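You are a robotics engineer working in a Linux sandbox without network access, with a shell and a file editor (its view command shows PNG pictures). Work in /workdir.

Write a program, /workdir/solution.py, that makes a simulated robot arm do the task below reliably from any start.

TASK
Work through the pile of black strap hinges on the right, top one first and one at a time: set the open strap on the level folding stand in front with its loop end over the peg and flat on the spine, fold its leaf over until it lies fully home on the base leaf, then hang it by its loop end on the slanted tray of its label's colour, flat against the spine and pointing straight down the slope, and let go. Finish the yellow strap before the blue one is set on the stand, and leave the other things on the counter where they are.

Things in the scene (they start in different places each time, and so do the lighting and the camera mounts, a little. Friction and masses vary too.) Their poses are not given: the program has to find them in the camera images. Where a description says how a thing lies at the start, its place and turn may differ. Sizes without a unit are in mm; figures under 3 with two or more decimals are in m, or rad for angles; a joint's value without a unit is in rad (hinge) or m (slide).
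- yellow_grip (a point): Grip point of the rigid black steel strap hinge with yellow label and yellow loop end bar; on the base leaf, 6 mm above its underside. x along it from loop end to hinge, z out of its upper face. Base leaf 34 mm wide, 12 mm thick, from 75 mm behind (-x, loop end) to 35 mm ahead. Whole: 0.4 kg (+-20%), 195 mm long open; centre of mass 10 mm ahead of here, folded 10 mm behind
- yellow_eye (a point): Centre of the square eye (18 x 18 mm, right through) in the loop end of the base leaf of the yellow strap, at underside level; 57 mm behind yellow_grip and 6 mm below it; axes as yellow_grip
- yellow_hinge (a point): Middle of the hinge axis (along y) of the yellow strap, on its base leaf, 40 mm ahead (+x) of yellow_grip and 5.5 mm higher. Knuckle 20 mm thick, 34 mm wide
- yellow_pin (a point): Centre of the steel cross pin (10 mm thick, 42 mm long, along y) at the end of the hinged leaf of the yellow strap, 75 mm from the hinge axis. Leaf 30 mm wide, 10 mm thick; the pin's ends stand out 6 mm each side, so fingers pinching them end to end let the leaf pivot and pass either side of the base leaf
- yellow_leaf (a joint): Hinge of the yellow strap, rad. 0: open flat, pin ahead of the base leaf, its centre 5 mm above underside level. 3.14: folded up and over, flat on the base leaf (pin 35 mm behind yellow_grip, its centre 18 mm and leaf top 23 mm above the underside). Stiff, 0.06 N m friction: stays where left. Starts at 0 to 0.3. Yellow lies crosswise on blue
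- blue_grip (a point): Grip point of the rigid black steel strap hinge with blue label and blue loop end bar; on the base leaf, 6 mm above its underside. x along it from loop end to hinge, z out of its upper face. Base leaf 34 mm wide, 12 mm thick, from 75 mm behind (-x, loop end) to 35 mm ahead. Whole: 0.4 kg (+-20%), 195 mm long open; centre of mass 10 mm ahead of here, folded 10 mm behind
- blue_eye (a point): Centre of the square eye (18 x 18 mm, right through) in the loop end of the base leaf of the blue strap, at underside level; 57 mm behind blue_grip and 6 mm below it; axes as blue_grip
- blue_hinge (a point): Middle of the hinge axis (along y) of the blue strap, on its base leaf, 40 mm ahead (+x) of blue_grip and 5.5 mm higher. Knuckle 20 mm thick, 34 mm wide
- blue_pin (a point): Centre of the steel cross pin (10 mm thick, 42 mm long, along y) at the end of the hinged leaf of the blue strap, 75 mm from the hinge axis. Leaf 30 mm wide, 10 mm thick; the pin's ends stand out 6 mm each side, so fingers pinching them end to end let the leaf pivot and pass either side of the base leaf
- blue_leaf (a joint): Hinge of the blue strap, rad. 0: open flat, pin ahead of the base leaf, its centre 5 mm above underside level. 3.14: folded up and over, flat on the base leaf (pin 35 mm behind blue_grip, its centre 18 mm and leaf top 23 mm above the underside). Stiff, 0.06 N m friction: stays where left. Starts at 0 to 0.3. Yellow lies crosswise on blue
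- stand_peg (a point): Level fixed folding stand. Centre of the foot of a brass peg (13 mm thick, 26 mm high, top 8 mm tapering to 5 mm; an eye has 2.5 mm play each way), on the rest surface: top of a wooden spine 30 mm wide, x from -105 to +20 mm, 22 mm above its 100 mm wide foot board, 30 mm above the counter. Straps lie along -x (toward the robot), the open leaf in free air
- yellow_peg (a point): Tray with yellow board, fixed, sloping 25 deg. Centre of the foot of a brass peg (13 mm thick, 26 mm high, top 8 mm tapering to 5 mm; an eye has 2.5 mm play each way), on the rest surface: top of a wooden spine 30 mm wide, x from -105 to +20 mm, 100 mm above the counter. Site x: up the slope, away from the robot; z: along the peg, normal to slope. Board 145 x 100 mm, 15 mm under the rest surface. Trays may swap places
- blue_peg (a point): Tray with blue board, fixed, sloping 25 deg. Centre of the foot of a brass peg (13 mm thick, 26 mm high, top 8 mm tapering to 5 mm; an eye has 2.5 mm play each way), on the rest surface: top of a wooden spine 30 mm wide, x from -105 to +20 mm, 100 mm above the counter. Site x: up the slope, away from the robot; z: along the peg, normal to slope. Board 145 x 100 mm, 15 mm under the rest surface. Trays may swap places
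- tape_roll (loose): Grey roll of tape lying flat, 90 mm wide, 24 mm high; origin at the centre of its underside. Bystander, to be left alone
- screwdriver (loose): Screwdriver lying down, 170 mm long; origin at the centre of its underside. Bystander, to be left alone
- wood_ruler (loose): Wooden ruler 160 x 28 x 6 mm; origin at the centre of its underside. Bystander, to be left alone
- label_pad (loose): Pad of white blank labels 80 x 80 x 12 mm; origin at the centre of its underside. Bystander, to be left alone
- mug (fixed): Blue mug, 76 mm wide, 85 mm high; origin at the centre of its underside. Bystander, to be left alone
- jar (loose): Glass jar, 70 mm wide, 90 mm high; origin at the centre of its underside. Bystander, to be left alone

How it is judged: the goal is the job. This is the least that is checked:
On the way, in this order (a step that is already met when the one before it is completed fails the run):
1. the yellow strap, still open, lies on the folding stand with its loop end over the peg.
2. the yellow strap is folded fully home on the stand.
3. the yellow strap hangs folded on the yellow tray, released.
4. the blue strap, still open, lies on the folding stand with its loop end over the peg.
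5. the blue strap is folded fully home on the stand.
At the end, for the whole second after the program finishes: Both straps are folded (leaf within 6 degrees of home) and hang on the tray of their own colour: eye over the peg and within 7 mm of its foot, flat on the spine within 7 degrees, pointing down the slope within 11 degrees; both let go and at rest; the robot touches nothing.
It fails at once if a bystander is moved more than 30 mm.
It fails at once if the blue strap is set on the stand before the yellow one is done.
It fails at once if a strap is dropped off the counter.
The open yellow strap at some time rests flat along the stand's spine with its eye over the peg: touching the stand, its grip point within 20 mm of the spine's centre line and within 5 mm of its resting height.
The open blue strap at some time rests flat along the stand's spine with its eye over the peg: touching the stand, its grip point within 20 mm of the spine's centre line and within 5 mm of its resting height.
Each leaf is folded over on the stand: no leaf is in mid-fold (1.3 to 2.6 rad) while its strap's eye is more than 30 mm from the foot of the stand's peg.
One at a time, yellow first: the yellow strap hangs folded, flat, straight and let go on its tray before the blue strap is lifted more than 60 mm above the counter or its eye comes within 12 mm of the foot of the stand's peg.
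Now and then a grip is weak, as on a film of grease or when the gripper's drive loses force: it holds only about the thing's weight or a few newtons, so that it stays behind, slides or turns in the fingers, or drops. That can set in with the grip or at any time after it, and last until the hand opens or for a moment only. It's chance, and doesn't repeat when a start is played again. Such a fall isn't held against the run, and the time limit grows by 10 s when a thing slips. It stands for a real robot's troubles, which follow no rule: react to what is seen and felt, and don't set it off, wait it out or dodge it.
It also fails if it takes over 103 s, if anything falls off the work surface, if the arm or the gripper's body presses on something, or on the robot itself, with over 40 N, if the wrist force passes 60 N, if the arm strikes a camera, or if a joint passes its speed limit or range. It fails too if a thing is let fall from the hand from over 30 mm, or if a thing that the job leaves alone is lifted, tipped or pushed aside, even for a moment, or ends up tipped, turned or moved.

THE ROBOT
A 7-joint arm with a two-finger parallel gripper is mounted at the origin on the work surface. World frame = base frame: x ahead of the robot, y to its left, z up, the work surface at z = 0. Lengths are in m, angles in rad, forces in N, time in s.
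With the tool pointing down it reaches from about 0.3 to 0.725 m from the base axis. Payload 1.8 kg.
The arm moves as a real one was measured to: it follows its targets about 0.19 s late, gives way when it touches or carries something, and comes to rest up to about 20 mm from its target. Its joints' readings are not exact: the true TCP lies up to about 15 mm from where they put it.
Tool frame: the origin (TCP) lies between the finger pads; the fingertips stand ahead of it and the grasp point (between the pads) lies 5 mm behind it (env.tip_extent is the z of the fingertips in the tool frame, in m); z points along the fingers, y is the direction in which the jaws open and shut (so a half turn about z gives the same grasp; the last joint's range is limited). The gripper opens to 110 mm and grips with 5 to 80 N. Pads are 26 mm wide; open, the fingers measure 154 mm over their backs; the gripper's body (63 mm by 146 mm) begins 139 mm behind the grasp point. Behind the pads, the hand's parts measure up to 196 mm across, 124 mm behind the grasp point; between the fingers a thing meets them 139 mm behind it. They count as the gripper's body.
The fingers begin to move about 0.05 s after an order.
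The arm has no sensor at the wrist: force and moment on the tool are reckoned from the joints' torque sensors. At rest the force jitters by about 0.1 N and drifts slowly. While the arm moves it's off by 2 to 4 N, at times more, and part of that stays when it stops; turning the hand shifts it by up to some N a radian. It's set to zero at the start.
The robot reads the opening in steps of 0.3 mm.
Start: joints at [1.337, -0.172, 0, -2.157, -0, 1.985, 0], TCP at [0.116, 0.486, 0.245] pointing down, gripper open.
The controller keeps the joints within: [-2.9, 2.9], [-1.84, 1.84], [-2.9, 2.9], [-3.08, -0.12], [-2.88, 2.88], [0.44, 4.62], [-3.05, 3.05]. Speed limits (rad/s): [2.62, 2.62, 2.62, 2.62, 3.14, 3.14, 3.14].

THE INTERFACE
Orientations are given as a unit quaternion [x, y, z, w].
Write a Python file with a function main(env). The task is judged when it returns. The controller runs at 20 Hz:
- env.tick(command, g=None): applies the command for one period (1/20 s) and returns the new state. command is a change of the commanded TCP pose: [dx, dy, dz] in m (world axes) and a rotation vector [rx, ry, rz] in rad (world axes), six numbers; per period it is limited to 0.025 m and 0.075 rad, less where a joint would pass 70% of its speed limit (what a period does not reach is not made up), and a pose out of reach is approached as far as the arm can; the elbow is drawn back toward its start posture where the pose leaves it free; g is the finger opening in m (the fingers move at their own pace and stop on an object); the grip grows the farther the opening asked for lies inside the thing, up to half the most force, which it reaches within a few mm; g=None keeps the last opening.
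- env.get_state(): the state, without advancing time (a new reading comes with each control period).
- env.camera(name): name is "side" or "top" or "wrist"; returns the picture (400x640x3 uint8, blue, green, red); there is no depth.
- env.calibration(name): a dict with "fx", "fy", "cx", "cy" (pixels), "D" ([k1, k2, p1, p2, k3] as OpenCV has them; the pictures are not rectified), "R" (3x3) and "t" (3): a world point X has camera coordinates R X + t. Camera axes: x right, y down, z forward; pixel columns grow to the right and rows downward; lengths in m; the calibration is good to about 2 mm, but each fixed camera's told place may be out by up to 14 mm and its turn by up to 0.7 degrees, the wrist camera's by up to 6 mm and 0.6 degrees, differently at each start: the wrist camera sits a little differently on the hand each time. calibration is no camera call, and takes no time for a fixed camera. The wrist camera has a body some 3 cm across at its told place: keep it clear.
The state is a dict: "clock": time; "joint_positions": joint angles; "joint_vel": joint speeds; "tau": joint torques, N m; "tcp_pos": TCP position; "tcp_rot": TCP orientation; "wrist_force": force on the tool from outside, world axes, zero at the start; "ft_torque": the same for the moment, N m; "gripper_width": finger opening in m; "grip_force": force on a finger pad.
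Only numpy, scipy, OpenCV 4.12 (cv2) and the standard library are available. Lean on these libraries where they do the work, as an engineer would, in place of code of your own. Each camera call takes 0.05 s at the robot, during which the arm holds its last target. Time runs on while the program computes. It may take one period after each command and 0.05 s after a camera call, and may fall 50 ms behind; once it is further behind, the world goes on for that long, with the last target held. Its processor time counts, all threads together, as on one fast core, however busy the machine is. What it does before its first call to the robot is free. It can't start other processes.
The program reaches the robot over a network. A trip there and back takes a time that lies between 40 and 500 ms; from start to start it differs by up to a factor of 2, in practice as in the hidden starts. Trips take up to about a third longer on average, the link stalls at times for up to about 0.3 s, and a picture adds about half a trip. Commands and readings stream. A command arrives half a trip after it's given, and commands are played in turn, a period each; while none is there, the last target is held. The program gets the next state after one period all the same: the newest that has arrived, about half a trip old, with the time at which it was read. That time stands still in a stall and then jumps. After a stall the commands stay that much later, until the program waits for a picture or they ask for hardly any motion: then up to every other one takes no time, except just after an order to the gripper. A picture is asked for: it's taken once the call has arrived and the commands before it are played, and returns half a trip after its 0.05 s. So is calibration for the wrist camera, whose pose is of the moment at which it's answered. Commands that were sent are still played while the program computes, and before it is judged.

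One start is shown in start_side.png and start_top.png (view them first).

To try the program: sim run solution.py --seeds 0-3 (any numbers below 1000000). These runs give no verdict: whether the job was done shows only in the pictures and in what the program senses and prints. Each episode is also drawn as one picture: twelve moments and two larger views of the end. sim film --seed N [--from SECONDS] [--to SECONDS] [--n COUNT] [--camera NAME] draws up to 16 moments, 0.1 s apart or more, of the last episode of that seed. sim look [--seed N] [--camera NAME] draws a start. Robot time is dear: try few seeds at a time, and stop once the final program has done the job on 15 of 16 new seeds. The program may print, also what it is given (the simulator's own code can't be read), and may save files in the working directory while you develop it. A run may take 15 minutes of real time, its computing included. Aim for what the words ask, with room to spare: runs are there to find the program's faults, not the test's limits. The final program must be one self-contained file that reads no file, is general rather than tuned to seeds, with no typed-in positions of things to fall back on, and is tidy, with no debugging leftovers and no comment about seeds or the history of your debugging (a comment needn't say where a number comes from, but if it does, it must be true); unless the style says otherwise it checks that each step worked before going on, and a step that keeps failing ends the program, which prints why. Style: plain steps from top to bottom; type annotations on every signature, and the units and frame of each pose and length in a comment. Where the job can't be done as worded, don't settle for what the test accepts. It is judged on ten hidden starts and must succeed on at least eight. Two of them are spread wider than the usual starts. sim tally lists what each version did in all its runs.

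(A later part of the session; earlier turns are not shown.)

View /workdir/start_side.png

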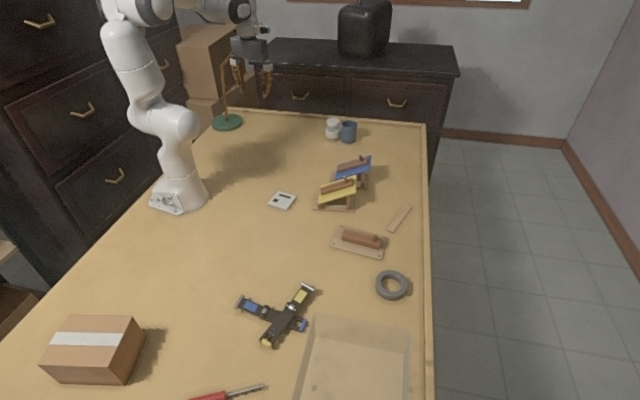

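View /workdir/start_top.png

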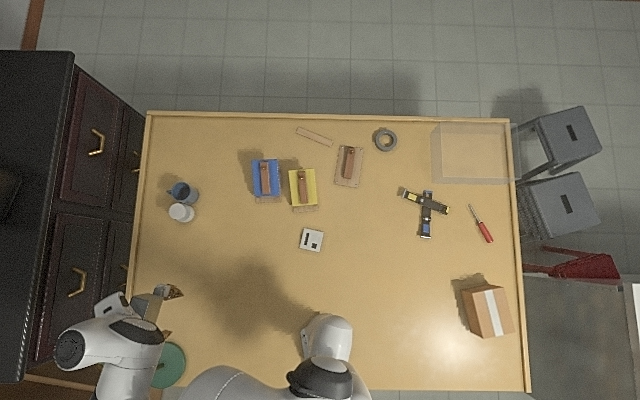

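```bash
cd /workdir; cat > kin.py <<'E'
import numpy as np
from scipy.spatial.transform import Rotation as Rot
DH=[(0,.333,0),(0,0,-np.pi/2),(0,.316,np.pi/2),(.0825,0,np.pi/2),(-.0825,.384,-np.pi/2),(0,0,np.pi/2),(.088,.107,np.pi/2)]
def fk(q,tool=np.eye(4)):
    T=np.eye(4);ax=[];og=[]
    for (a,d,al),t in zip(DH,q):
        ca,sa,c,s=np.cos(al),np.sin(al),np.cos(t),np.sin(t)
        T=T@np.array([[c,-s,0,a],[s*ca,c*ca,-sa,-d*sa],[s*sa,c*sa,ca,d*ca],[0,0,0,1]]);ax.append(T[:3,2]);og.append(T[:3,3])
    T=T@tool;ax=np.array(ax);og=np.array(og)
    return T,np.vstack([np.cross(ax,T[:3,3]-og).T,ax.T])
def pose(p,q):
    T=np.eye(4);T[:3,:3]=Rot.from_quat(q).as_matrix();T[:3,3]=p;return T
E
cat > an.py <<'E'
import pickle,cv2
from kin import *
np.set_printoptions(precision=1,suppress=True,linewidth=200)
log,shots=pickle.load(open('d/probe.pk','rb'))
s=log[100][2];tool=np.linalg.inv(fk(s['joint_positions'])[0])@pose(s['tcp_pos'],s['tcp_rot']);print(tool*1000)
for i in list(range(0,260,2))+list(range(262,len(log),3)):
    P,Q,s=log[i];q=s['joint_positions'];T,J=fk(q,tool)
    e=np.r_[P-T[:3,3],(Rot.from_quat(Q)*Rot.from_matrix(T[:3,:3]).inv()).as_rotvec()]
    print(i,'%.2f'%s['clock'],P*1e3,e[:3]*1e3,'q',q*1e3,'e',np.linalg.pinv(J)@e*1e3)
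ims=[cv2.resize(cv2.imread(f'd/q_{i}.png')[y:y+300,x:x+300],None,fx=2.5,fy=2.5,interpolation=cv2.INTER_CUBIC) for i,x,y in [(7,210,60),(4,200,70),(1,210,100),(3,0,100)]]
cv2.imwrite('m.png',np.vstack([np.hstack(ims[:2]),np.hstack(ims[2:])]))
E
python3 an.py
```

View /workdir/m.png

```text
[[1000.    -0.    -0.    -0. ]
 [   0.  1000.    -0.    -0. ]
 [   0.     0.  1000.   227.3]
 [   0.     0.     0.  1000. ]]
0 0.00 [117.  484.9 241.9] [ 1.3 -0.9  0.1] q [ 1337.   -165.5     0.  -2157.2     0.   1985.5     0. ] e [-1.5 -1.9 -1.3 -1.9 -0.2  0.1  2.3]
2 0.07 [126.8 477.6 242.3] [11.1 -8.2  0.5] q [ 1337.   -165.5    -0.  -2157.2    -0.   1985.5     0. ] e [-13.7 -16.9 -11.2 -17.   -2.    0.4  20.6]
4 0.17 [145.4 463.9 243.1] [ 29.7 -21.9   1.3] q [ 1337.   -165.5     0.  -2157.2    -0.   1985.5    -0. ] e [-36.6 -45.3 -29.9 -45.5  -5.4   1.2  55.1]
6 0.26 [170.8 445.2 244.3] [ 55.  -40.6   2.4] q [ 1337.   -165.5    -0.3 -2157.2    -0.   1985.5    -0. ] e [-67.7 -83.9 -55.2 -84.3 -10.1   2.2 102.1]
8 0.37 [200.2 423.5 245.6] [ 80.6 -60.9   4.3] q [ 1334.8  -165.6    -6.4 -2158.3    -0.   1985.5     7.5] e [ -99.8 -126.4  -81.  -125.7  -16.8    3.2  149.3]
10 0.47 [230.5 401.2 246.9] [ 97.2 -76.7   7.2] q [ 1318.9  -169.5   -21.1 -2165.8    -0.   1985.5    33.2] e [-123.  -157.1  -98.7 -151.3  -25.9    2.8  177.8]
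12 0.55 [258.3 380.8 248.1] [110.3 -89.3   9.2] q [ 1300.2  -177.3   -36.1 -2175.7     0.   1985.5    50.3] e [-143.9 -174.7 -112.3 -163.9  -35.7    1.1  208.9]
14 0.68 [280.6 364.3 249.1] [100.1 -86.3   9.7] q [ 1255.7  -200.2   -67.6 -2198.3    -3.9  1985.5    94.9] e [-139.8 -149.6 -102.8 -131.9  -44.1   -4.1  198.1]
16 0.77 [295.  353.7 249.8] [ 85.2 -77.8   8.7] q [ 1214.   -221.5   -95.2 -2216.2   -12.3  1985.5   133. ] e [-127.3 -117.1  -88.4  -97.2  -43.7   -8.2  179.8]
18 0.87 [300. 350. 250.] [ 57.8 -58.5   6.6] q [ 1164.7  -243.5  -126.  -2232.7   -22.1  1985.5   172.6] e [-94.8 -75.6 -59.4 -57.6 -36.5 -10.7 143.1]
20 0.96 [301.5 350.6 249.5] [ 33.2 -37.7   4.1] q [ 1121.5  -259.   -150.7 -2242.9   -29.3  1985.5   204.4] e [-61.  -42.8 -30.8 -30.4 -27.8 -10.  111.6]
22 1.07 [313.  355.2 245.2] [ 20.7 -13.   -1.9] q [ 1077.   -270.4  -171.9 -2249.6   -34.5  1985.5   235.5] e [-35.2  11.2  -7.5   7.2 -15.7   1.7 110.4]
24 1.18 [334.1 363.6 237.5] [ 30.7   5.2 -10.2] q [ 1051.5  -274.5  -178.2 -2251.9   -35.1  1985.5   252.7] e [-33.8  83.7  -2.9  55.7  -3.2  23.7 152.8]
26 1.27 [361.1 374.3 227.6] [ 55.4  18.1 -20. ] q [ 1044.8  -274.8  -178.2 -2252.4   -35.1  1985.5   266.1] e [-49.5 170.1 -12.4 114.3   9.6  51.5 218.1]
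28 1.37 [389.3 385.5 217.3] [ 83.2  29.7 -29.8] q [ 1043.4  -273.7  -178.1 -2252.4   -35.1  1985.6   294.1] e [-67.1 258.7 -26.8 175.3  21.9  79.8 273.2]
30 1.46 [413.8 395.3 208.3] [102.7  39.4 -36.2] q [ 1035.6  -262.4  -177.8 -2248.5   -35.1  1994.1   340.8] e [-75.3 327.4 -37.8 228.9  33.9  93.1 300.7]
32 1.57 [430.5 401.9 202.2] [101.2  42.4 -36.9] q [ 1014.5  -219.4  -177.8 -2221.2   -35.1  2015.7   415.9] e [-64.4 341.5 -39.7 254.2  46.1  74.5 280.9]
34 1.68 [436.4 404.3 200. ] [ 80.1  37.1 -30.8] q [  986.1  -143.3  -177.8 -2164.1   -29.1  2037.7   503. ] e [-42.2 287.2 -32.6 233.4  50.1  36.1 217.6]
36 1.77 [436.4 404.3 200. ] [ 53.4  27.4 -20.6] q [  961.2   -56.4  -178.7 -2093.7   -16.   2051.6   580.8] e [-23.5 201.6 -21.9 181.3  42.7   4.  142.8]
38 1.88 [436.4 404.3 200. ] [29.5 18.4 -9.1] q [  941.9    28.5  -180.5 -2021.9    -3.1  2057.9   644.5] e [-11.6 117.4 -11.7 121.2  32.8 -13.9  80.6]
40 1.98 [436.4 404.3 200. ] [12.7 11.9  1.3] q [  928.7    94.2  -180.6 -1965.6     4.9  2058.8   683.8] e [ -5.1  51.9  -4.6  69.7  25.1 -19.5  42.2]
42 2.06 [436.4 404.3 200. ] [5.  8.6 7. ] q [  923.6   126.8  -180.6 -1937.8     7.8  2058.8   699.6] e [ -2.8  19.2  -1.7  42.8  22.  -20.4  26.8]
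44 2.17 [436.4 404.3 200. ] [1.  6.  9.2] q [  922.1   143.3  -180.6 -1922.2     8.7  2058.8   710. ] e [ -2.4   2.6  -0.7  27.2  21.  -20.5  16.5]
46 2.27 [436.4 404.3 200. ] [-0.2  4.4  7.6] q [  920.7   144.4  -178.6 -1917.3     8.7  2058.8   715.2] e [ -2.9   1.6  -0.6  22.4  20.6 -20.5  11.7]
48 2.37 [436.4 404.3 200. ] [-0.9  3.1  6.2] q [  917.4   144.4  -174.7 -1914.1     8.7  2058.8   717.3] e [ -3.2   1.5  -0.8  19.3  19.9 -20.4  10. ]
50 2.47 [436.4 404.3 200. ] [-1.2  2.5  5.6] q [  912.7   144.4  -169.7 -1912.6     8.7  2058.8   718.5] e [ -3.2   1.4  -0.9  17.8  19.1 -20.4   9.5]
52 2.56 [436.4 404.3 200. ] [-1.2  2.4  5.5] q [  908.1   144.4  -165.  -1912.4     8.7  2058.8   719. ] e [ -3.    1.3  -0.9  17.5  18.3 -20.4   9.5]
54 2.67 [436.4 404.3 200. ] [-1.1  2.3  5.6] q [  902.1   144.4  -159.  -1912.4     8.7  2058.8   719.3] e [ -2.8   1.2  -0.8  17.5  17.3 -20.3   9.9]
56 3.23 [439.5 400.4 199.3] [ 2.5 -1.9  5.2] q [  884.6   144.4  -141.  -1912.4     8.7  2058.8   720.3] e [-4.8 -4.7 -4.2  7.   8.5 -9.6  7.9]
58 3.33 [448.7 389.1 197.3] [ 11.6 -13.2   3.2] q [  884.5   144.4  -140.8 -1912.4     8.7  2058.8   720.3] e [-12.3 -20.7 -13.5 -23.8  -8.9  21.5  -1.1]
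60 3.44 [463.3 371.1 194.1] [ 26.2 -31.1   0. ] q [  883.7   144.4  -140.3 -1912.4     8.7  2058.8   720.3] e [-24.1 -46.2 -28.3 -72.6 -36.6  71.  -15.4]
62 3.52 [482.3 347.7 190. ] [ 44.3 -53.6  -4.1] q [  880.9   144.4  -139.8 -1912.4     8.7  2058.8   720.3] e [ -38.6  -79.   -46.6 -135.7  -72.5  135.4  -34.1]
64 3.62 [504.5 320.4 185.2] [ 61.9 -77.8  -9. ] q [  872.7   144.3  -139.8 -1913.4     6.7  2063.8   720.3] e [ -53.  -114.9  -65.1 -206.  -111.9  205.8  -55.9]
66 3.73 [528.2 291.1 180. ] [ 70.9 -97.2 -12.2] q [  852.3   141.6  -140.  -1927.3   -12.7  2094.7   720.3] e [ -65.8 -142.6  -79.  -261.9 -136.7  260.4  -76.8]
68 3.83 [552.  261.8 174.8] [  75.6 -109.9  -13.5] q [  829.2   131.8  -146.3 -1959.5   -44.6  2146.4   719.6] e [ -78.1 -152.7  -89.7 -289.9 -149.9  298.7  -93.9]
70 3.93 [574.2 234.4 170. ] [  74.5 -112.8  -13.3] q [  801.9   116.1  -161.6 -2007.1   -83.6  2216.6   709.1] e [ -85.8 -141.8  -95.  -285.1 -152.6  317.5  -98.9]
72 4.04 [593.2 211.  165.9] [  66.1 -103.6  -11.8] q [  766.     97.1  -184.7 -2067.2  -129.1  2307.7   688.2] e [ -85.5 -110.3  -91.7 -246.1 -140.8  308.9  -92.1]
74 4.12 [607.8 193.  162.7] [ 59.7 -94.3 -10.6] q [  735.     84.7  -204.6 -2113.7  -164.5  2384.4   669.5] e [ -83.5  -82.   -87.7 -210.3 -129.3  297.8  -85.8]
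76 4.23 [616.9 181.7 160.7] [ 44.  -70.8  -7.1] q [  693.3    74.8  -230.2 -2168.8  -207.4  2486.    645.3] e [ -68.4  -45.8  -70.1 -147.6  -97.1  243.4  -71.8]
78 4.32 [620.1 177.8 160. ] [ 31.  -50.8  -3.5] q [  662.6    73.   -247.4 -2203.8  -235.5  2559.5   628.5] e [ -52.3  -27.8  -52.5 -103.8  -69.9  188.7  -60.4]
80 4.43 [620.1 177.8 160. ] [ 15.  -24.4   1. ] q [  625.5    73.   -264.7 -2242.1  -265.4  2644.6   609.5] e [-28.2 -16.  -26.8 -55.1 -35.9 107.8 -44.7]
82 4.53 [620.1 177.8 160. ] [ 6.2 -9.1  3. ] q [  600.2    73.   -272.1 -2265.   -282.8  2697.7   598.1] e [-13.  -12.4 -10.8 -29.1 -17.2  56.1 -34.7]
84 4.64 [620.1 177.8 160. ] [ 1.6 -0.3  4.1] q [  582.1    73.   -273.  -2278.5  -292.6  2729.1   591.4] e [ -3.8 -11.6  -1.4 -14.8  -7.7  25.  -28.1]
86 4.73 [620.1 177.8 160. ] [0.5 1.5 4.4] q [  577.7    73.   -273.  -2282.4  -295.7  2738.4   590.3] e [ -1.7 -11.5   0.8 -10.9  -4.7  15.8 -27. ]
88 4.83 [620.1 177.8 160. ] [0.3 0.2 4.1] q [  576.7    73.   -270.6 -2282.8  -296.6  2741.    590.3] e [ -2.5 -11.5   0.1 -10.4  -3.9  13.2 -26.9]
90 4.93 [620.1 177.8 160. ] [ 0.7 -1.7  4. ] q [  573.1    73.   -264.1 -2282.8  -296.7  2741.8   590.3] e [ -3.8 -11.6  -1.4 -10.4  -4.5  12.3 -26.4]
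92 5.03 [620.1 177.8 160. ] [ 1.  -2.8  4.1] q [  567.3    73.   -256.7 -2282.8  -297.1  2741.8   590.3] e [ -4.6 -11.7  -2.3 -10.3  -4.9  12.1 -25.8]
94 5.13 [620.1 177.8 160. ] [ 1.1 -2.9  4.2] q [  560.2    73.   -249.4 -2282.8  -297.9  2741.9   590.3] e [ -4.6 -11.8  -2.4 -10.3  -5.1  11.9 -25.1]
96 5.21 [620.1 177.8 160. ] [ 1.  -2.7  4.2] q [  554.6    73.   -244.2 -2282.8  -298.6  2742.    590.3] e [ -4.4 -11.9  -2.3 -10.2  -5.2  11.8 -24.6]
98 5.33 [620.1 177.8 160. ] [ 0.9 -2.4  4.3] q [  545.9    73.   -236.2 -2282.8  -299.6  2742.1   590.3] e [ -4.  -12.   -2.  -10.2  -5.3  11.5 -23.8]
100 5.90 [620.1 177.8 163.8] [ 0.9 -2.3  8.4] q [  520.6    73.   -211.2 -2282.8  -302.1  2742.2   590.3] e [-10.8  -5.7  10.2  31.7  73.8 -58.5 -94.3]
102 5.97 [620.1 177.8 173.8] [ 0.9 -2.3 18.4] q [  520.4    73.   -211.  -2282.8  -302.1  2742.2   590.3] e [ -29.4   11.4   42.3  140.9  283.  -240.2 -285. ]
104 6.08 [620.1 177.8 186.2] [ 0.9 -2.3 30.7] q [  519.5    73.   -210.1 -2282.8  -302.1  2742.2   590.3] e [ -52.4   32.7   81.9  275.9  541.5 -464.9 -520.4]
106 6.19 [620.1 177.8 196.2] [ 3.8 -1.4 41.2] q [  511.1    73.   -200.6 -2271.9  -262.6  2712.5   554.2] e [ -61.4   64.4   88.3  393.3  629.3 -628.2 -601.4]
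108 6.29 [620.1 177.8 200. ] [ 9.7  2.2 41.2] q [  499.8    76.   -189.4 -2222.4  -181.4  2608.2   480.1] e [ -51.2  115.6   45.7  434.7  440.  -609.5 -431. ]
110 6.39 [620.1 177.8 200. ] [14.9  6.2 29.3] q [  484.1    96.6  -181.6 -2115.    -93.5  2430.3   397.5] e [ -40.3  151.2   13.8  376.4  218.4 -438.1 -224.9]
112 6.48 [620.1 177.8 200. ] [15.1  8.1 12.6] q [  465.2   136.5  -176.9 -1982.8   -33.3  2255.3   339.3] e [ -30.5  145.3    6.6  275.9  108.9 -267.6 -117.7]
114 6.59 [620.1 177.8 200. ] [ 8.3  7.8 -3.2] q [  443.7   192.5  -170.8 -1845.7     4.7  2114.5   300.9] e [ -19.1  104.2    7.   157.2   53.7 -132.6  -61. ]
116 6.68 [620.1 177.8 200. ] [ 1.8  6.4 -6.1] q [  432.4   228.7  -164.7 -1782.5    15.2  2067.7   289.6] e [-14.4  70.7   7.5  99.1  38.5 -88.4 -45.3]
118 6.79 [620.1 177.8 200. ] [-1.1  4.3 -1. ] q [  425.6   256.1  -156.8 -1753.5    17.3  2051.9   287.9] e [-13.9  43.9   6.7  72.   33.2 -73.5 -41.3]
120 6.89 [620.1 177.8 200. ] [-1.2  2.4  4.6] q [  421.7   270.1  -150.2 -1745.7    17.3  2049.5   287.9] e [-14.8  29.7   5.4  64.3  31.  -71.2 -40. ]
122 6.97 [620.1 177.8 200. ] [-0.9  1.3  7.1] q [  418.6   275.5  -145.4 -1743.4    17.3  2048.9   287.9] e [-15.1  24.1   4.6  62.   29.6 -70.6 -39.1]
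124 7.08 [620.1 177.8 200. ] [-0.8  0.8  7.5] q [  414.    276.8  -140.  -1741.8    17.3  2047.5   287.9] e [-14.8  22.7   4.1  60.5  27.9 -69.1 -37.9]
126 7.20 [620.1 177.8 200. ] [-1.2  0.8  6.5] q [  408.5   276.8  -134.9 -1739.     17.3  2045.4   287.9] e [-13.9  22.6   4.1  57.9  26.2 -67.1 -36.8]
128 7.30 [620.1 177.8 200. ] [-1.6  0.8  5.9] q [  404.1   276.8  -130.7 -1737.4    17.3  2044.5   287.9] e [-13.1  22.6   4.1  56.3  24.8 -66.2 -35.8]
130 7.88 [617.4 173.1 199. ] [-4.1 -4.9  4.9] q [  390.5   276.8  -116.1 -1736.7    17.3  2044.1   287.9] e [-14.9  10.9   0.9  36.8  19.7 -58.1 -38.5]
132 7.95 [609.8 159.1 196. ] [-11.7 -18.8   1.9] q [  390.4   276.8  -116.  -1736.7    17.3  2044.1   287.9] e [-24.5 -22.2  -5.8 -18.5  18.4 -35.7 -55.4]
134 8.07 [597.7 137.2 191.4] [-23.9 -40.6  -2.7] q [  389.7   276.8  -115.5 -1736.7    17.3  2044.1   287.9] e [ -39.4  -74.4  -16.3 -105.5   16.2   -0.4  -81.9]
136 8.17 [582.1 109.  185.4] [-39.8 -67.2  -8.6] q [  386.4   276.8  -114.8 -1736.9    17.3  2044.1   287.1] e [ -57.2 -141.   -28.9 -216.5   13.2   44.8 -115.2]
138 8.27 [564.4  76.8 178.6] [-56.5 -92.2 -13.3] q [  376.2   274.4  -114.8 -1744.5    17.3  2044.    277.7] e [ -73.6 -211.2  -41.6 -330.8    8.8   94.6 -145.5]
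140 8.37 [545.9  43.3 171.4] [ -68.2 -110.5  -15.4] q [  356.2   260.   -114.8 -1774.6    17.3  2044.9   257.7] e [ -86.1 -264.1  -53.8 -413.6    1.8  139.6 -169.3]
142 8.47 [528.2  11.1 164.6] [ -76.  -119.2  -16.3] q [  328.3   227.9  -119.3 -1833.     17.3  2062.1   225.2] e [ -93.  -284.5  -64.1 -441.5   -5.9  156.4 -184. ]
144 8.55 [512.6 -17.1 158.6] [ -82.4 -126.1  -18. ] q [  306.7   195.6  -128.6 -1888.8    17.3  2082.4   194.6] e [ -99.3 -293.   -74.  -451.8  -13.1  161.5 -197.7]
146 8.67 [500.5 -39.  154. ] [ -76.1 -108.4  -15.6] q [  267.8   134.8  -150.6 -1989.1    16.5  2118.6   135.8] e [ -88.1 -245.3  -73.8 -369.2  -23.5  130.1 -181.4]
148 8.78 [492.8 -53.  151. ] [-63.4 -82.5 -12. ] q [  227.8    75.3  -175.6 -2084.     10.4  2152.     76. ] e [ -70.8 -187.3  -64.8 -273.5  -28.4   95.2 -151.9]
150 8.85 [490.2 -57.7 150. ] [-51.2 -61.4  -8.6] q [  200.2    36.7  -193.1 -2144.6     4.5  2173.3    35.6] e [ -55.1 -145.1  -53.  -205.4  -28.3   70.4 -124. ]
152 8.97 [490.2 -57.7 150. ] [-29.6 -28.6  -2.3] q [  161.2   -14.5  -216.5 -2224.     -4.6  2201.4   -19.8] e [ -27.3  -85.5  -27.7 -110.1  -23.3   35.   -73.4]
154 9.07 [490.2 -57.7 150. ] [-15.1  -9.9   1.9] q [  134.7   -47.1  -229.  -2273.9   -10.3  2219.5   -54.8] e [ -9.5 -50.9  -9.7 -55.6 -18.7  14.5 -40.2]
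156 9.18 [490.2 -57.7 150. ] [-5.3 -0.6  4.4] q [  116.1   -69.7  -232.2 -2307.4   -12.7  2231.8   -75.5] e [  0.5 -28.1   1.  -21.2 -15.8   1.3 -20.5]
158 9.28 [490.2 -57.7 150. ] [-1.8  0.1  5.1] q [  112.6   -80.   -232.  -2321.3   -12.8  2237.4   -80.2] e [  2.  -17.9   2.8  -7.2 -15.5  -4.4 -15.8]
160 9.38 [490.2 -57.7 150. ] [-1.4 -1.7  5.1] q [  112.6   -83.3  -228.7 -2325.4   -12.8  2239.9   -80.2] e [  0.4 -14.5   1.1  -3.  -15.3  -7.  -15.9]
162 9.45 [490.2 -57.7 150. ] [-1.8 -3.1  5. ] q [  111.5   -83.4  -224.5 -2325.8   -12.8  2240.9   -80.2] e [ -1.1 -14.3  -0.5  -2.7 -15.   -8.  -16.2]
164 9.57 [490.2 -57.7 150. ] [-2.1 -4.4  4.9] q [  106.5   -83.4  -216.7 -2325.8   -12.8  2241.5   -80.2] e [ -2.5 -14.2  -2.1  -2.7 -14.1  -8.6 -16.8]
166 9.67 [490.2 -57.7 150. ] [-2.2 -4.4  4.8] q [  100.2   -83.4  -210.2 -2325.8   -12.8  2241.6   -80.2] e [ -2.6 -14.1  -2.3  -2.7 -13.3  -8.7 -17.4]
168 9.77 [490.2 -57.7 150. ] [-2.1 -3.9  4.8] q [   93.3   -83.4  -203.9 -2325.8   -12.8  2241.6   -80.2] e [ -2.2 -14.   -2.1  -2.7 -12.5  -8.7 -18. ]
170 9.88 [490.2 -57.7 150. ] [-2.1 -3.5  4.7] q [   86.    -83.4  -197.2 -2325.8   -12.8  2241.6   -80.2] e [ -1.9 -13.8  -1.9  -2.7 -11.6  -8.7 -18.7]
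172 10.42 [493.  -57.7 143.3] [ 0.8 -3.1 -2. ] q [   63.9   -83.4  -175.3 -2326.    -12.8  2241.6   -80.2] e [ -1.1   4.5  -2.5  -1.1  -5.1   7.6 -23. ]
174 10.51 [500.5 -57.7 125.8] [  8.3  -3.  -19.5] q [   63.7   -83.4  -175.1 -2326.    -12.8  2241.6   -80.2] e [  0.2  51.4  -3.4   2.7   4.8  50.1 -29. ]
176 10.62 [509.8 -57.7 104.2] [ 17.5  -3.  -41.1] q [   63.    -83.4  -174.4 -2326.3   -12.8  2242.4   -80.2] e [  1.9 109.4  -4.5   7.8  17.  101.8 -36.3]
178 10.72 [517.3 -57.7  86.7] [ 23.9  -3.  -57.2] q [   60.3   -82.7  -171.5 -2330.9   -12.8  2253.    -80.2] e [  3.2 156.5  -5.4  16.9  27.1 133.8 -42.3]
180 10.83 [520.2 -57.7  80. ] [ 23.   -2.4 -56.2] q [   56.5   -68.4  -167.2 -2339.    -12.8  2285.2   -81. ] e [  2.9 163.3  -5.   30.8  32.2 116.8 -44.3]
182 10.93 [520.2 -57.7  80. ] [ 17.7  -1.4 -42.5] q [   53.    -35.6  -162.6 -2341.9   -12.3  2325.6   -82.4] e [  0.8 133.8  -3.2  40.1  33.5  73.5 -43.7]
184 11.03 [520.2 -57.7  80. ] [ 12.3  -1.1 -20.4] q [   48.4    18.   -156.2 -2341.9    -6.6  2377.2   -85.8] e [ -2.6  82.6  -0.8  46.4  29.4  17.9 -41.2]
186 11.12 [520.2 -57.7  80. ] [11.  -1.  -3.3] q [   44.5    58.3  -150.6 -2340.9    -2.9  2408.2   -87.6] e [ -4.9  42.3   0.2  47.3  25.6 -14.9 -39.4]
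188 11.23 [520.2 -57.7  80. ] [10.7 -0.6  7.6] q [   39.7    85.7  -145.  -2336.7    -1.9  2422.9   -87.8] e [ -6.2  14.    0.7  43.   23.7 -30.4 -38.7]
190 11.31 [520.2 -57.7  80. ] [ 9.9 -0.4  9.2] q [   36.4    91.9  -141.8 -2333.3    -1.9  2424.3   -87.8] e [ -6.3   7.6   0.9  39.6  23.2 -31.9 -38.4]
< truncated lines 101-147 >
...]
301 18.28 [ 515.8 -224.    70. ] [ 3.6 -2.2  4.3] q [ -273.1   208.6  -132.5 -2189.4    25.1  2406.4   856.3] e [ 20.4  11.7 -26.1  32.6  22.9 -33.6 248.3]
304 18.38 [ 515.8 -224.    70. ] [ 3.4 -2.1  4.1] q [ -269.6   208.6  -135.7 -2189.1    25.1  2406.4   936.5] e [ 14.   11.5 -20.2  32.   22.5 -33.3 191.1]
307 18.58 [ 515.8 -224.    70. ] [ 3.1 -2.1  3.8] q [ -267.1   208.6  -137.9 -2188.6    25.1  2406.4  1068.4] e [ -0.1  10.7  -6.6  30.5  20.  -32.1  60.5]
310 18.73 [ 515.8 -224.    70. ] [ 3.  -2.   3.8] q [ -267.1   208.6  -137.9 -2188.4    25.1  2406.4  1112.1] e [ -4.7  10.4  -2.   30.   18.9 -31.7  17.4]
313 18.88 [ 515.8 -224.    70. ] [ 3.  -2.   3.7] q [ -267.1   208.6  -137.9 -2188.3    25.1  2406.4  1127.7] e [ -6.3  10.3  -0.4  29.9  18.6 -31.6   2. ]
316 19.02 [ 515.8 -224.    70. ] [ 3.  -2.   3.7] q [ -267.1   208.6  -137.9 -2188.3    25.1  2406.4  1131.9] e [ -6.8  10.2   0.   29.9  18.5 -31.5  -2.1]
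319 19.19 [ 515.8 -224.    70. ] [ 3.  -2.   3.7] q [ -267.1   208.6  -137.9 -2188.3    25.1  2406.4  1133.8] e [ -7.   10.2   0.2  29.9  18.4 -31.5  -4. ]
322 19.33 [ 515.8 -224.    70. ] [ 2.9 -2.1  3.7] q [ -267.1   208.6  -137.8 -2188.3    25.1  2406.4  1134.6] e [ -7.1  10.2   0.2  29.9  18.4 -31.5  -4.7]
325 20.00 [ 515.9 -224.    70. ] [ 2.3 -3.7  3.9] q [ -278.2   208.6  -124.6 -2188.2    25.1  2406.4  1137.7] e [ -7.5  10.   -1.3  29.9  14.6 -31.5  -5.2]
328 20.14 [ 516.8 -224.    70. ] [ 3.3 -3.7  3.9] q [ -278.4   208.6  -124.3 -2188.2    25.1  2406.4  1137.7] e [ -7.2  12.3  -1.   33.1  14.8 -32.5  -4.6]
331 20.30 [ 518.2 -224.    70. ] [ 4.5 -3.8  3.9] q [ -279.6   208.6  -122.9 -2188.1    25.1  2406.4  1137.8] e [ -6.8  15.4  -0.7  37.6  14.8 -33.9  -3.8]
334 20.43 [ 518.8 -224.    70. ] [ 4.7 -4.1  3.6] q [ -283.    208.6  -119.1 -2187.4    25.1  2406.4  1138.5] e [ -6.6  16.7  -0.9  39.   13.8 -34.6  -3.2]
337 20.60 [ 518.8 -224.    70. ] [ 3.3 -4.4  3. ] q [ -287.8   208.9  -113.2 -2185.3    25.1  2406.4  1139.7] e [ -6.8  16.4  -1.6  36.9  12.1 -34.5  -3.3]
340 20.74 [ 518.8 -224.    70. ] [ 2.2 -4.7  2.7] q [ -291.8   209.9  -108.5 -2183.1    25.1  2406.4  1140.7] e [ -6.9  15.2  -2.2  34.7  10.7 -34.5  -3.3]
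343 20.90 [ 518.8 -224.    70. ] [ 1.9 -4.7  2.9] q [ -296.3   210.9  -103.7 -2182.     24.3  2406.4  1141.6] e [ -6.9  14.1  -2.4  33.6  10.1 -34.5  -3.1]
346 21.04 [ 518.8 -224.    70. ] [ 1.9 -4.6  3. ] q [ -300.4   211.2   -99.8 -2181.8    23.1  2406.4  1142.4] e [ -6.7  13.7  -2.4  33.4  10.  -34.5  -3. ]
349 21.20 [ 519.4 -224.    70. ] [ 2.5 -4.6  3. ] q [ -304.5   211.2   -95.7 -2181.7    21.8  2406.4  1143.2] e [ -6.4  15.   -2.2  35.4  10.  -35.1  -2.5]
352 21.34 [ 520.7 -224.    70. ] [ 3.9 -4.6  3.1] q [ -308.    211.2   -92.2 -2181.7    20.7  2406.4  1143.9] e [ -5.9  18.1  -1.8  39.9  10.2 -36.5  -1.7]
355 21.48 [ 521.7 -224.    70. ] [ 4.6 -4.6  3. ] q [ -311.1   211.4   -88.9 -2181.2    19.8  2406.4  1144.8] e [ -5.7  20.1  -1.5  42.8  10.3 -37.5  -1.3]
358 21.64 [ 521.8 -224.    70. ] [ 3.5 -4.6  2.8] q [ -314.4   213.    -84.8 -2178.5    18.7  2406.4  1146.3] e [ -6.   18.6  -1.8  40.3  10.1 -37.6  -1.9]
361 21.77 [ 521.8 -224.    70. ] [ 2.4 -4.6  2.8] q [ -316.5   215.2   -81.8 -2175.5    18.   2406.4  1147.5] e [ -6.5  16.4  -2.2  37.4   9.9 -37.6  -2.5]
364 21.95 [ 521.8 -224.    70. ] [ 1.4 -4.6  3.1] q [ -319.7   217.5   -78.  -2172.8    17.   2406.4  1148.8] e [ -6.8  14.   -2.4  34.7   9.8 -37.7  -3. ]
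367 22.11 [ 521.8 -224.    70. ] [ 1.4 -4.4  3.2] q [ -322.6   218.1   -75.2 -2172.3    16.1  2406.4  1149.3] e [ -6.7  13.3  -2.4  34.2   9.8 -37.6  -2.9]
370 22.15 [ 521.5 -224.    70. ] [ 1.1 -4.4  3.2] q [ -323.4   218.1   -74.5 -2172.3    15.9  2406.4  1149.5] e [ -6.7  12.7  -2.5  33.2   9.7 -37.3  -3. ]
373 22.39 [ 520.3 -224.    70. ] [-0.1 -4.3  3.2] q [ -327.4   218.1   -70.5 -2172.2    14.6  2406.4  1150.3] e [ -7.1   9.7  -2.8  28.9   9.5 -36.   -3.7]
376 22.53 [ 519.1 -224.    70. ] [-1.4 -4.3  3.2] q [ -328.5   218.1   -69.4 -2172.2    14.3  2406.4  1150.5] e [ -7.5   6.9  -3.2  24.7   9.3 -34.7  -4.4]
379 22.71 [ 518.8 -224.    70. ] [-1.6 -4.3  3.2] q [ -330.2   218.1   -67.7 -2172.2    13.7  2406.4  1150.8] e [ -7.6   6.2  -3.2  23.8   9.3 -34.4  -4.5]
382 22.83 [ 518.8 -224.    70. ] [-1.5 -4.1  3.2] q [ -332.1   218.1   -66.2 -2172.2    13.1  2406.4  1150.9] e [ -7.3   6.2  -3.1  23.8   9.4 -34.4  -4.2]
385 22.99 [ 518.8 -224.    70. ] [-1.3 -3.6  3.2] q [ -334.9   218.1   -64.4 -2172.2    12.3  2406.4  1150.9] e [ -6.8   6.1  -2.6  23.8   9.5 -34.4  -3.7]
388 23.15 [ 518.8 -224.    70. ] [-1.1 -3.2  3.2] q [ -337.4   218.1   -62.5 -2172.2    11.6  2406.4  1150.9] e [ -6.3   6.1  -2.3  23.8   9.5 -34.4  -3.2]
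391 23.30 [ 518.7 -224.    70. ] [-1.2 -3.2  3.3] q [ -339.4   218.1   -60.6 -2172.2    11.1  2406.4  1150.9] e [ -6.3   5.9  -2.3  23.5   9.4 -34.3  -2.8]
394 23.43 [ 517.7 -224.    70. ] [-2.2 -3.2  3.3] q [ -340.9   218.1   -59.  -2172.2    10.6  2406.4  1151.2] e [ -6.7   3.7  -2.7  20.3   9.3 -33.2  -3.3]
397 23.61 [ 516.4 -224.    70. ] [-3.5 -3.3  3.3] q [ -342.8   218.1   -57.  -2172.2    10.   2406.4  1151.6] e [ -7.2   0.5  -3.1  15.6   9.2 -31.8  -4.2]
400 23.73 [ 515.8 -224.    70. ] [-4.1 -3.3  3.3] q [ -344.1   218.1   -55.7 -2172.2     9.6  2406.4  1151.8] e [ -7.4  -1.   -3.3  13.5   9.1 -31.1  -4.6]
403 23.90 [ 515.8 -224.    70. ] [-4.  -3.1  3.3] q [ -346.    218.1   -54.2 -2172.2     9.1  2406.4  1151.9] e [ -7.2  -1.   -3.2  13.5   9.1 -31.1  -4.3]
406 24.05 [ 515.8 -224.    70. ] [-3.8 -2.6  3.3] q [ -347.9   218.1   -53.1 -2172.2     8.5  2406.4  1151.9] e [ -6.7  -1.   -2.7  13.6   9.2 -31.1  -3.9]
409 24.06 [ 515.8 -224.    70. ] [-3.8 -2.6  3.3] q [ -348.    218.1   -53.  -2172.2     8.4  2406.4  1151.9] e [ -6.7  -1.   -2.7  13.6   9.2 -31.1  -3.9]
412 24.32 [ 515.8 -224.    70. ] [-3.6 -2.   3.3] q [ -351.    218.1   -51.  -2172.2     7.7  2406.4  1151.9] e [ -6.1  -1.   -2.3  13.6   9.2 -31.1  -3.4]
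415 24.49 [ 515.8 -223.3   70. ] [-3.6 -1.5  3.3] q [ -352.2   218.1   -49.7 -2172.2     7.4  2406.4  1151.9] e [ -5.5  -1.7  -2.   12.7   9.  -30.8  -2. ]
418 24.66 [ 515.8 -222.    70. ] [-3.6 -0.2  3.3] q [ -353.2   218.1   -48.6 -2172.2     7.1  2406.4  1151.9] e [ -4.   -3.   -1.3  10.7   8.5 -30.2   0.7]
421 24.79 [ 515.8 -221.    70. ] [-3.6  0.8  3.3] q [ -354.2   218.1   -47.6 -2172.2     6.9  2406.4  1151.9] e [ -2.9  -4.   -0.8   9.3   8.2 -29.8   2.7]
424 24.95 [ 515.8 -221.    70. ] [-3.7  0.8  3.3] q [ -355.2   218.1   -46.5 -2172.2     6.5  2406.4  1152.2] e [ -2.9  -4.1  -0.8   9.2   8.2 -29.7   2.8]
427 25.11 [ 515.8 -221.    70. ] [-3.9  0.1  3.4] q [ -355.5   218.1   -44.8 -2172.2     6.   2406.4  1154. ] e [ -3.8  -4.1  -1.3   9.2   8.4 -29.7   1.2]
430 25.24 [ 515.8 -221.    70. ] [-4.4 -0.9  3.4] q [ -355.5   218.1   -42.9 -2172.2     5.4  2406.4  1156.2] e [ -5.   -4.1  -2.    9.2   8.6 -29.7  -0.8]
433 25.40 [ 515.8 -221.    70. ] [-4.7 -1.8  3.4] q [ -355.5   218.1   -41.2 -2172.2     5.   2406.4  1158. ] e [ -6.   -4.1  -2.6   9.2   8.8 -29.7  -2.4]
436 25.56 [ 515.8 -220.7   70. ] [-4.8 -1.6  3.4] q [ -356.1   218.1   -40.3 -2172.2     4.6  2406.4  1158.5] e [ -5.9  -4.4  -2.5   8.7   8.9 -29.5  -2.2]
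439 25.70 [ 515.8 -219.5   70. ] [-4.7 -0.3  3.4] q [ -357.    218.1   -39.7 -2172.2     4.3  2406.4  1158.5] e [ -4.4  -5.6  -1.7   7.    8.5 -29.    0.2]
442 25.78 [ 515.8 -218.2   70. ] [-4.7  1.   3.4] q [ -357.4   218.1   -39.4 -2172.2     4.2  2406.4  1158.6] e [ -3.   -6.8  -0.9   5.3   8.2 -28.5   2.5]
445 26.00 [ 515.8 -218.    70. ] [-5.   0.6  3.4] q [ -357.7   218.1   -37.8 -2172.2     3.7  2406.4  1160.3] e [ -3.6  -7.1  -1.2   4.9   8.3 -28.3   1.5]
448 26.16 [ 515.8 -218.    70. ] [-5.3 -0.3  3.4] q [ -357.7   218.1   -36.  -2172.2     3.4  2406.4  1162.1] e [ -4.6  -7.1  -1.9   4.8   8.3 -28.3  -0.1]
451 26.29 [ 515.8 -218.    70. ] [-5.5 -0.7  3.4] q [ -357.7   218.1   -35.2 -2172.2     3.2  2406.4  1163.2] e [ -5.2  -7.2  -2.2   4.8   8.4 -28.3  -1.1]
454 26.44 [ 515.8 -218.    70. ] [-5.7 -1.1  3.4] q [ -357.7   218.1   -34.4 -2172.2     2.9  2406.4  1164.1] e [ -5.7  -7.2  -2.4   4.8   8.6 -28.3  -2. ]
457 26.60 [ 515.8 -218.    70. ] [-5.7 -1.3  3.4] q [ -357.7   218.1   -34.2 -2172.2     2.8  2406.4  1164.4] e [ -5.9  -7.1  -2.5   4.9   8.7 -28.3  -2.4]
460 26.73 [ 515.8 -219.    70. ] [-5.7 -2.3  3.4] q [ -357.7   218.1   -34.2 -2172.2     2.7  2406.4  1164.5] e [ -7.   -6.2  -3.1   6.3   9.  -28.7  -4.2]
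463 26.90 [ 515.8 -220.3   70. ] [-5.7 -3.6  3.4] q [ -357.8   218.1   -34.2 -2172.2     2.6  2406.4  1164.6] e [ -8.5  -4.9  -3.8   8.2   9.4 -29.3  -6.7]
466 26.92 [ 515.8 -221.    70. ] [-5.7 -4.2  3.4] q [ -357.8   218.1   -34.2 -2172.2     2.6  2406.4  1164.6] e [ -9.1  -4.3  -4.2   9.    9.6 -29.6  -7.9]
469 27.18 [ 515.8 -221.    70. ] [-5.3 -3.1  3.4] q [ -359.8   218.1   -34.2 -2172.2     2.2  2406.4  1164.6] e [ -8.1  -4.2  -3.2   9.1   9.7 -29.6  -7.6]
472 27.35 [ 515.8 -221.    70. ] [-5.  -2.5  3.4] q [ -360.9   218.1   -34.2 -2172.2     2.   2406.4  1164.6] e [ -7.5  -4.2  -2.6   9.1   9.7 -29.6  -7.5]
475 27.50 [ 515.8 -221.    70. ] [-4.9 -2.1  3.4] q [ -361.6   218.1   -34.2 -2172.2     1.9  2406.4  1164.6] e [ -7.1  -4.2  -2.3   9.1   9.7 -29.6  -7.4]
478 27.63 [ 515.8 -221.    70. ] [-4.7 -1.8  3.4] q [ -362.2   218.1   -34.1 -2172.2     1.7  2406.4  1164.6] e [ -6.9  -4.2  -2.    9.1   9.8 -29.6  -7.4]
481 27.79 [ 515.8 -221.6   70. ] [-4.7 -2.3  3.4] q [ -362.6   218.1   -33.9 -2172.2     1.6  2406.4  1164.6] e [ -7.4  -3.6  -2.3  10.   10.  -29.9  -8.4]
484 27.95 [ 515.8 -222.9   70. ] [-4.7 -3.7  3.4] q [ -362.8   218.1   -33.6 -2172.2     1.6  2406.4  1164.5] e [ -9.   -2.3  -3.1  11.9  10.3 -30.5 -10.8]
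487 28.11 [ 515.8 -223.9   70. ] [-4.6 -4.5  3.4] q [ -363.3   218.1   -33.5 -2172.2     1.5  2406.4  1164.6] e [ -9.8  -1.3  -3.5  13.3  10.6 -30.9 -12.5]
490 28.25 [ 515.8 -224.    70. ] [-4.3 -3.8  3.4] q [ -364.8   218.1   -33.5 -2172.2     1.2  2406.4  1164.6] e [ -9.1  -1.2  -2.8  13.5  10.6 -30.9 -12.5]
493 28.40 [ 515.8 -224.    70. ] [-3.8 -2.7  3.4] q [ -366.7   218.1   -33.5 -2172.2     0.8  2406.4  1164.5] e [ -8.1  -1.2  -1.8  13.5  10.7 -31.  -12.3]
496 28.42 [ 515.8 -224.    70. ] [-3.8 -2.6  3.4] q [ -366.9   218.1   -33.5 -2172.2     0.8  2406.4  1164.5] e [ -8.   -1.2  -1.7  13.5  10.7 -31.  -12.3]
499 28.71 [ 515.8 -224.    70. ] [-3.6 -2.2  3.4] q [ -367.7   218.1   -33.4 -2172.2     0.6  2406.4  1164.5] e [ -7.7  -1.2  -1.4  13.5  10.7 -31.  -12.2]
502 28.83 [ 515.8 -224.    70.3] [-3.6 -2.3  3.7] q [ -367.7   218.1   -33.3 -2172.2     0.6  2406.4  1164.5] e [ -7.7  -1.7  -1.5  13.7  10.6 -31.6 -12.1]
505 28.99 [ 515.8 -224.    71.5] [-3.7 -2.3  4.9] q [ -367.7   218.1   -33.2 -2172.2     0.6  2406.4  1164.5] e [ -7.7  -3.9  -1.5  14.3  10.6 -34.4 -12.1]
508 29.15 [ 515.8 -224.    72.7] [-3.7 -2.3  6.1] q [ -368.    218.1   -32.8 -2172.2     0.5  2406.4  1164.6] e [ -7.7  -6.   -1.6  14.9  10.5 -37.2 -12. ]
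511 29.30 [ 515.8 -224.    73. ] [-3.7 -2.3  6.4] q [ -368.2   218.1   -32.6 -2172.2     0.5  2406.4  1164.5] e [ -7.7  -6.5  -1.6  15.1  10.4 -37.8 -11.9]
514 29.44 [ 515.8 -224.    73. ] [-3.7 -2.4  6.4] q [ -368.4   218.1   -32.4 -2172.2     0.4  2406.4  1164.5] e [ -7.7  -6.5  -1.6  15.1  10.4 -37.8 -11.9]
517 29.60 [ 515.8 -224.    73. ] [-3.7 -2.4  6.4] q [ -368.7   218.1   -32.1 -2172.2     0.4  2406.4  1164.6] e [ -7.7  -6.5  -1.7  15.1  10.3 -37.8 -11.8]
520 29.75 [ 515.8 -224.    73. ] [-3.7 -2.4  6.4] q [ -368.9   218.1   -31.9 -2172.2     0.3  2406.4  1164.6] e [ -7.7  -6.5  -1.7  15.1  10.3 -37.8 -11.8]
523 29.88 [ 515.8 -224.    73.1] [-3.7 -2.4  6.5] q [ -369.1   218.1   -31.7 -2172.2     0.3  2406.4  1164.6] e [ -7.7  -6.7  -1.7  15.1  10.3 -38.  -11.7]
526 30.04 [ 515.8 -224.    74. ] [-3.7 -2.4  7.5] q [ -369.3   218.1   -31.5 -2172.2     0.3  2406.4  1164.5] e [ -7.6  -8.4  -1.7  15.6  10.2 -40.2 -11.6]
529 30.15 [ 515.8 -224.    75.4] [-3.7 -2.4  8.8] q [ -369.4   218.1   -31.4 -2172.2     0.2  2406.4  1164.6] e [ -7.6 -10.7  -1.7  16.3  10.1 -43.3 -11.6]
532 30.34 [ 515.8 -224.    76. ] [-3.7 -2.4  9.4] q [ -369.6   218.1   -31.2 -2172.2     0.2  2406.4  1164.6] e [ -7.6 -11.8  -1.8  16.6  10.  -44.7 -11.5]
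535 30.48 [ 515.8 -224.    76. ] [-3.7 -2.4  9.4] q [ -369.7   218.1   -31.1 -2172.2     0.2  2406.4  1164.6] e [ -7.6 -11.8  -1.8  16.6  10.  -44.7 -11.5]
538 30.64 [ 515.8 -224.    76. ] [-3.7 -2.4  9.4] q [ -369.8   218.1   -30.9 -2172.2     0.2  2406.4  1164.5] e [ -7.6 -11.8  -1.8  16.6  10.  -44.7 -11.5]
541 30.80 [ 515.8 -224.    76. ] [-3.7 -2.4  9.4] q [ -369.9   218.1   -30.7 -2172.2     0.2  2406.4  1164.6] e [ -7.6 -11.8  -1.8  16.6  10.  -44.7 -11.4]
544 30.93 [ 515.8 -224.    76. ] [-3.7 -2.5  9.4] q [ -370.1   218.1   -30.6 -2172.2     0.1  2406.4  1164.5] e [ -7.6 -11.8  -1.8  16.6   9.9 -44.7 -11.4]
547 31.10 [ 515.8 -224.    75.4] [-3.7 -2.4  8.8] q [ -370.3   218.1   -30.4 -2172.2     0.1  2406.4  1164.6] e [ -7.6 -10.7  -1.8  16.3  10.  -43.3 -11.4]
550 31.26 [ 515.8 -224.    74. ] [-3.7 -2.4  7.5] q [ -370.4   218.1   -30.3 -2172.2     0.1  2406.4  1164.6] e [ -7.6  -8.4  -1.8  15.6  10.1 -40.2 -11.4]
553 31.40 [ 515.8 -224.    73.1] [-3.7 -2.4  6.5] q [ -370.6   218.1   -30.2 -2172.2     0.   2406.4  1164.5] e [ -7.6  -6.7  -1.8  15.1  10.1 -38.  -11.4]
556 31.54 [ 515.8 -224.    73. ] [-3.7 -2.4  6.4] q [ -370.7   218.1   -30.1 -2172.2    -0.1  2406.4  1164.6] e [ -7.6  -6.5  -1.7  15.1  10.2 -37.8 -11.4]
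559 31.69 [ 515.8 -224.    73. ] [-3.7 -2.4  6.4] q [ -370.8   218.1   -30.  -2172.2    -0.1  2406.4  1164.5] e [ -7.6  -6.5  -1.7  15.1  10.2 -37.8 -11.4]
562 31.82 [ 515.8 -224.    73. ] [-3.7 -2.4  6.4] q [ -370.9   218.1   -29.9 -2172.2    -0.2  2406.4  1164.6] e [ -7.6  -6.5  -1.7  15.1  10.2 -37.8 -11.3]
565 32.00 [ 515.8 -224.    73. ] [-3.7 -2.4  6.4] q [ -371.    218.1   -29.8 -2172.2    -0.2  2406.4  1164.6] e [ -7.6  -6.5  -1.7  15.1  10.2 -37.8 -11.3]
568 32.13 [ 515.8 -224.    72.7] [-3.7 -2.4  6.1] q [ -371.1   218.1   -29.7 -2172.2    -0.2  2406.4  1164.5] e [ -7.6  -6.   -1.7  14.9  10.2 -37.2 -11.3]
571 32.31 [ 515.8 -224.    71.5] [-3.7 -2.4  4.9] q [ -371.2   218.1   -29.6 -2172.2    -0.2  2406.4  1164.5] e [ -7.6  -3.9  -1.7  14.3  10.3 -34.4 -11.3]
574 32.45 [ 515.8 -224.    70.3] [-3.7 -2.4  3.7] q [ -371.2   218.1   -29.6 -2172.2    -0.3  2406.4  1164.6] e [ -7.6  -1.8  -1.6  13.7  10.4 -31.6 -11.4]
577 32.61 [ 515.8 -224.    70. ] [-3.7 -2.4  3.4] q [ -371.3   218.1   -29.5 -2172.2    -0.3  2406.4  1164.6] e [ -7.6  -1.2  -1.6  13.5  10.5 -31.  -11.4]
580 32.76 [ 515.8 -224.    70. ] [-3.7 -2.3  3.4] q [ -371.4   218.1   -29.4 -2172.2    -0.4  2406.4  1164.6] e [ -7.6  -1.3  -1.6  13.5  10.5 -31.  -11.3]
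583 32.88 [ 515.8 -224.    70. ] [-3.7 -2.3  3.4] q [ -371.5   218.1   -29.4 -2172.2    -0.4  2406.4  1164.6] e [ -7.6  -1.2  -1.6  13.5  10.5 -31.  -11.3]
586 33.03 [ 515.8 -224.    70. ] [-3.6 -2.3  3.4] q [ -371.6   218.1   -29.3 -2172.2    -0.4  2406.4  1164.5] e [ -7.6  -1.2  -1.6  13.5  10.5 -31.  -11.3]
```

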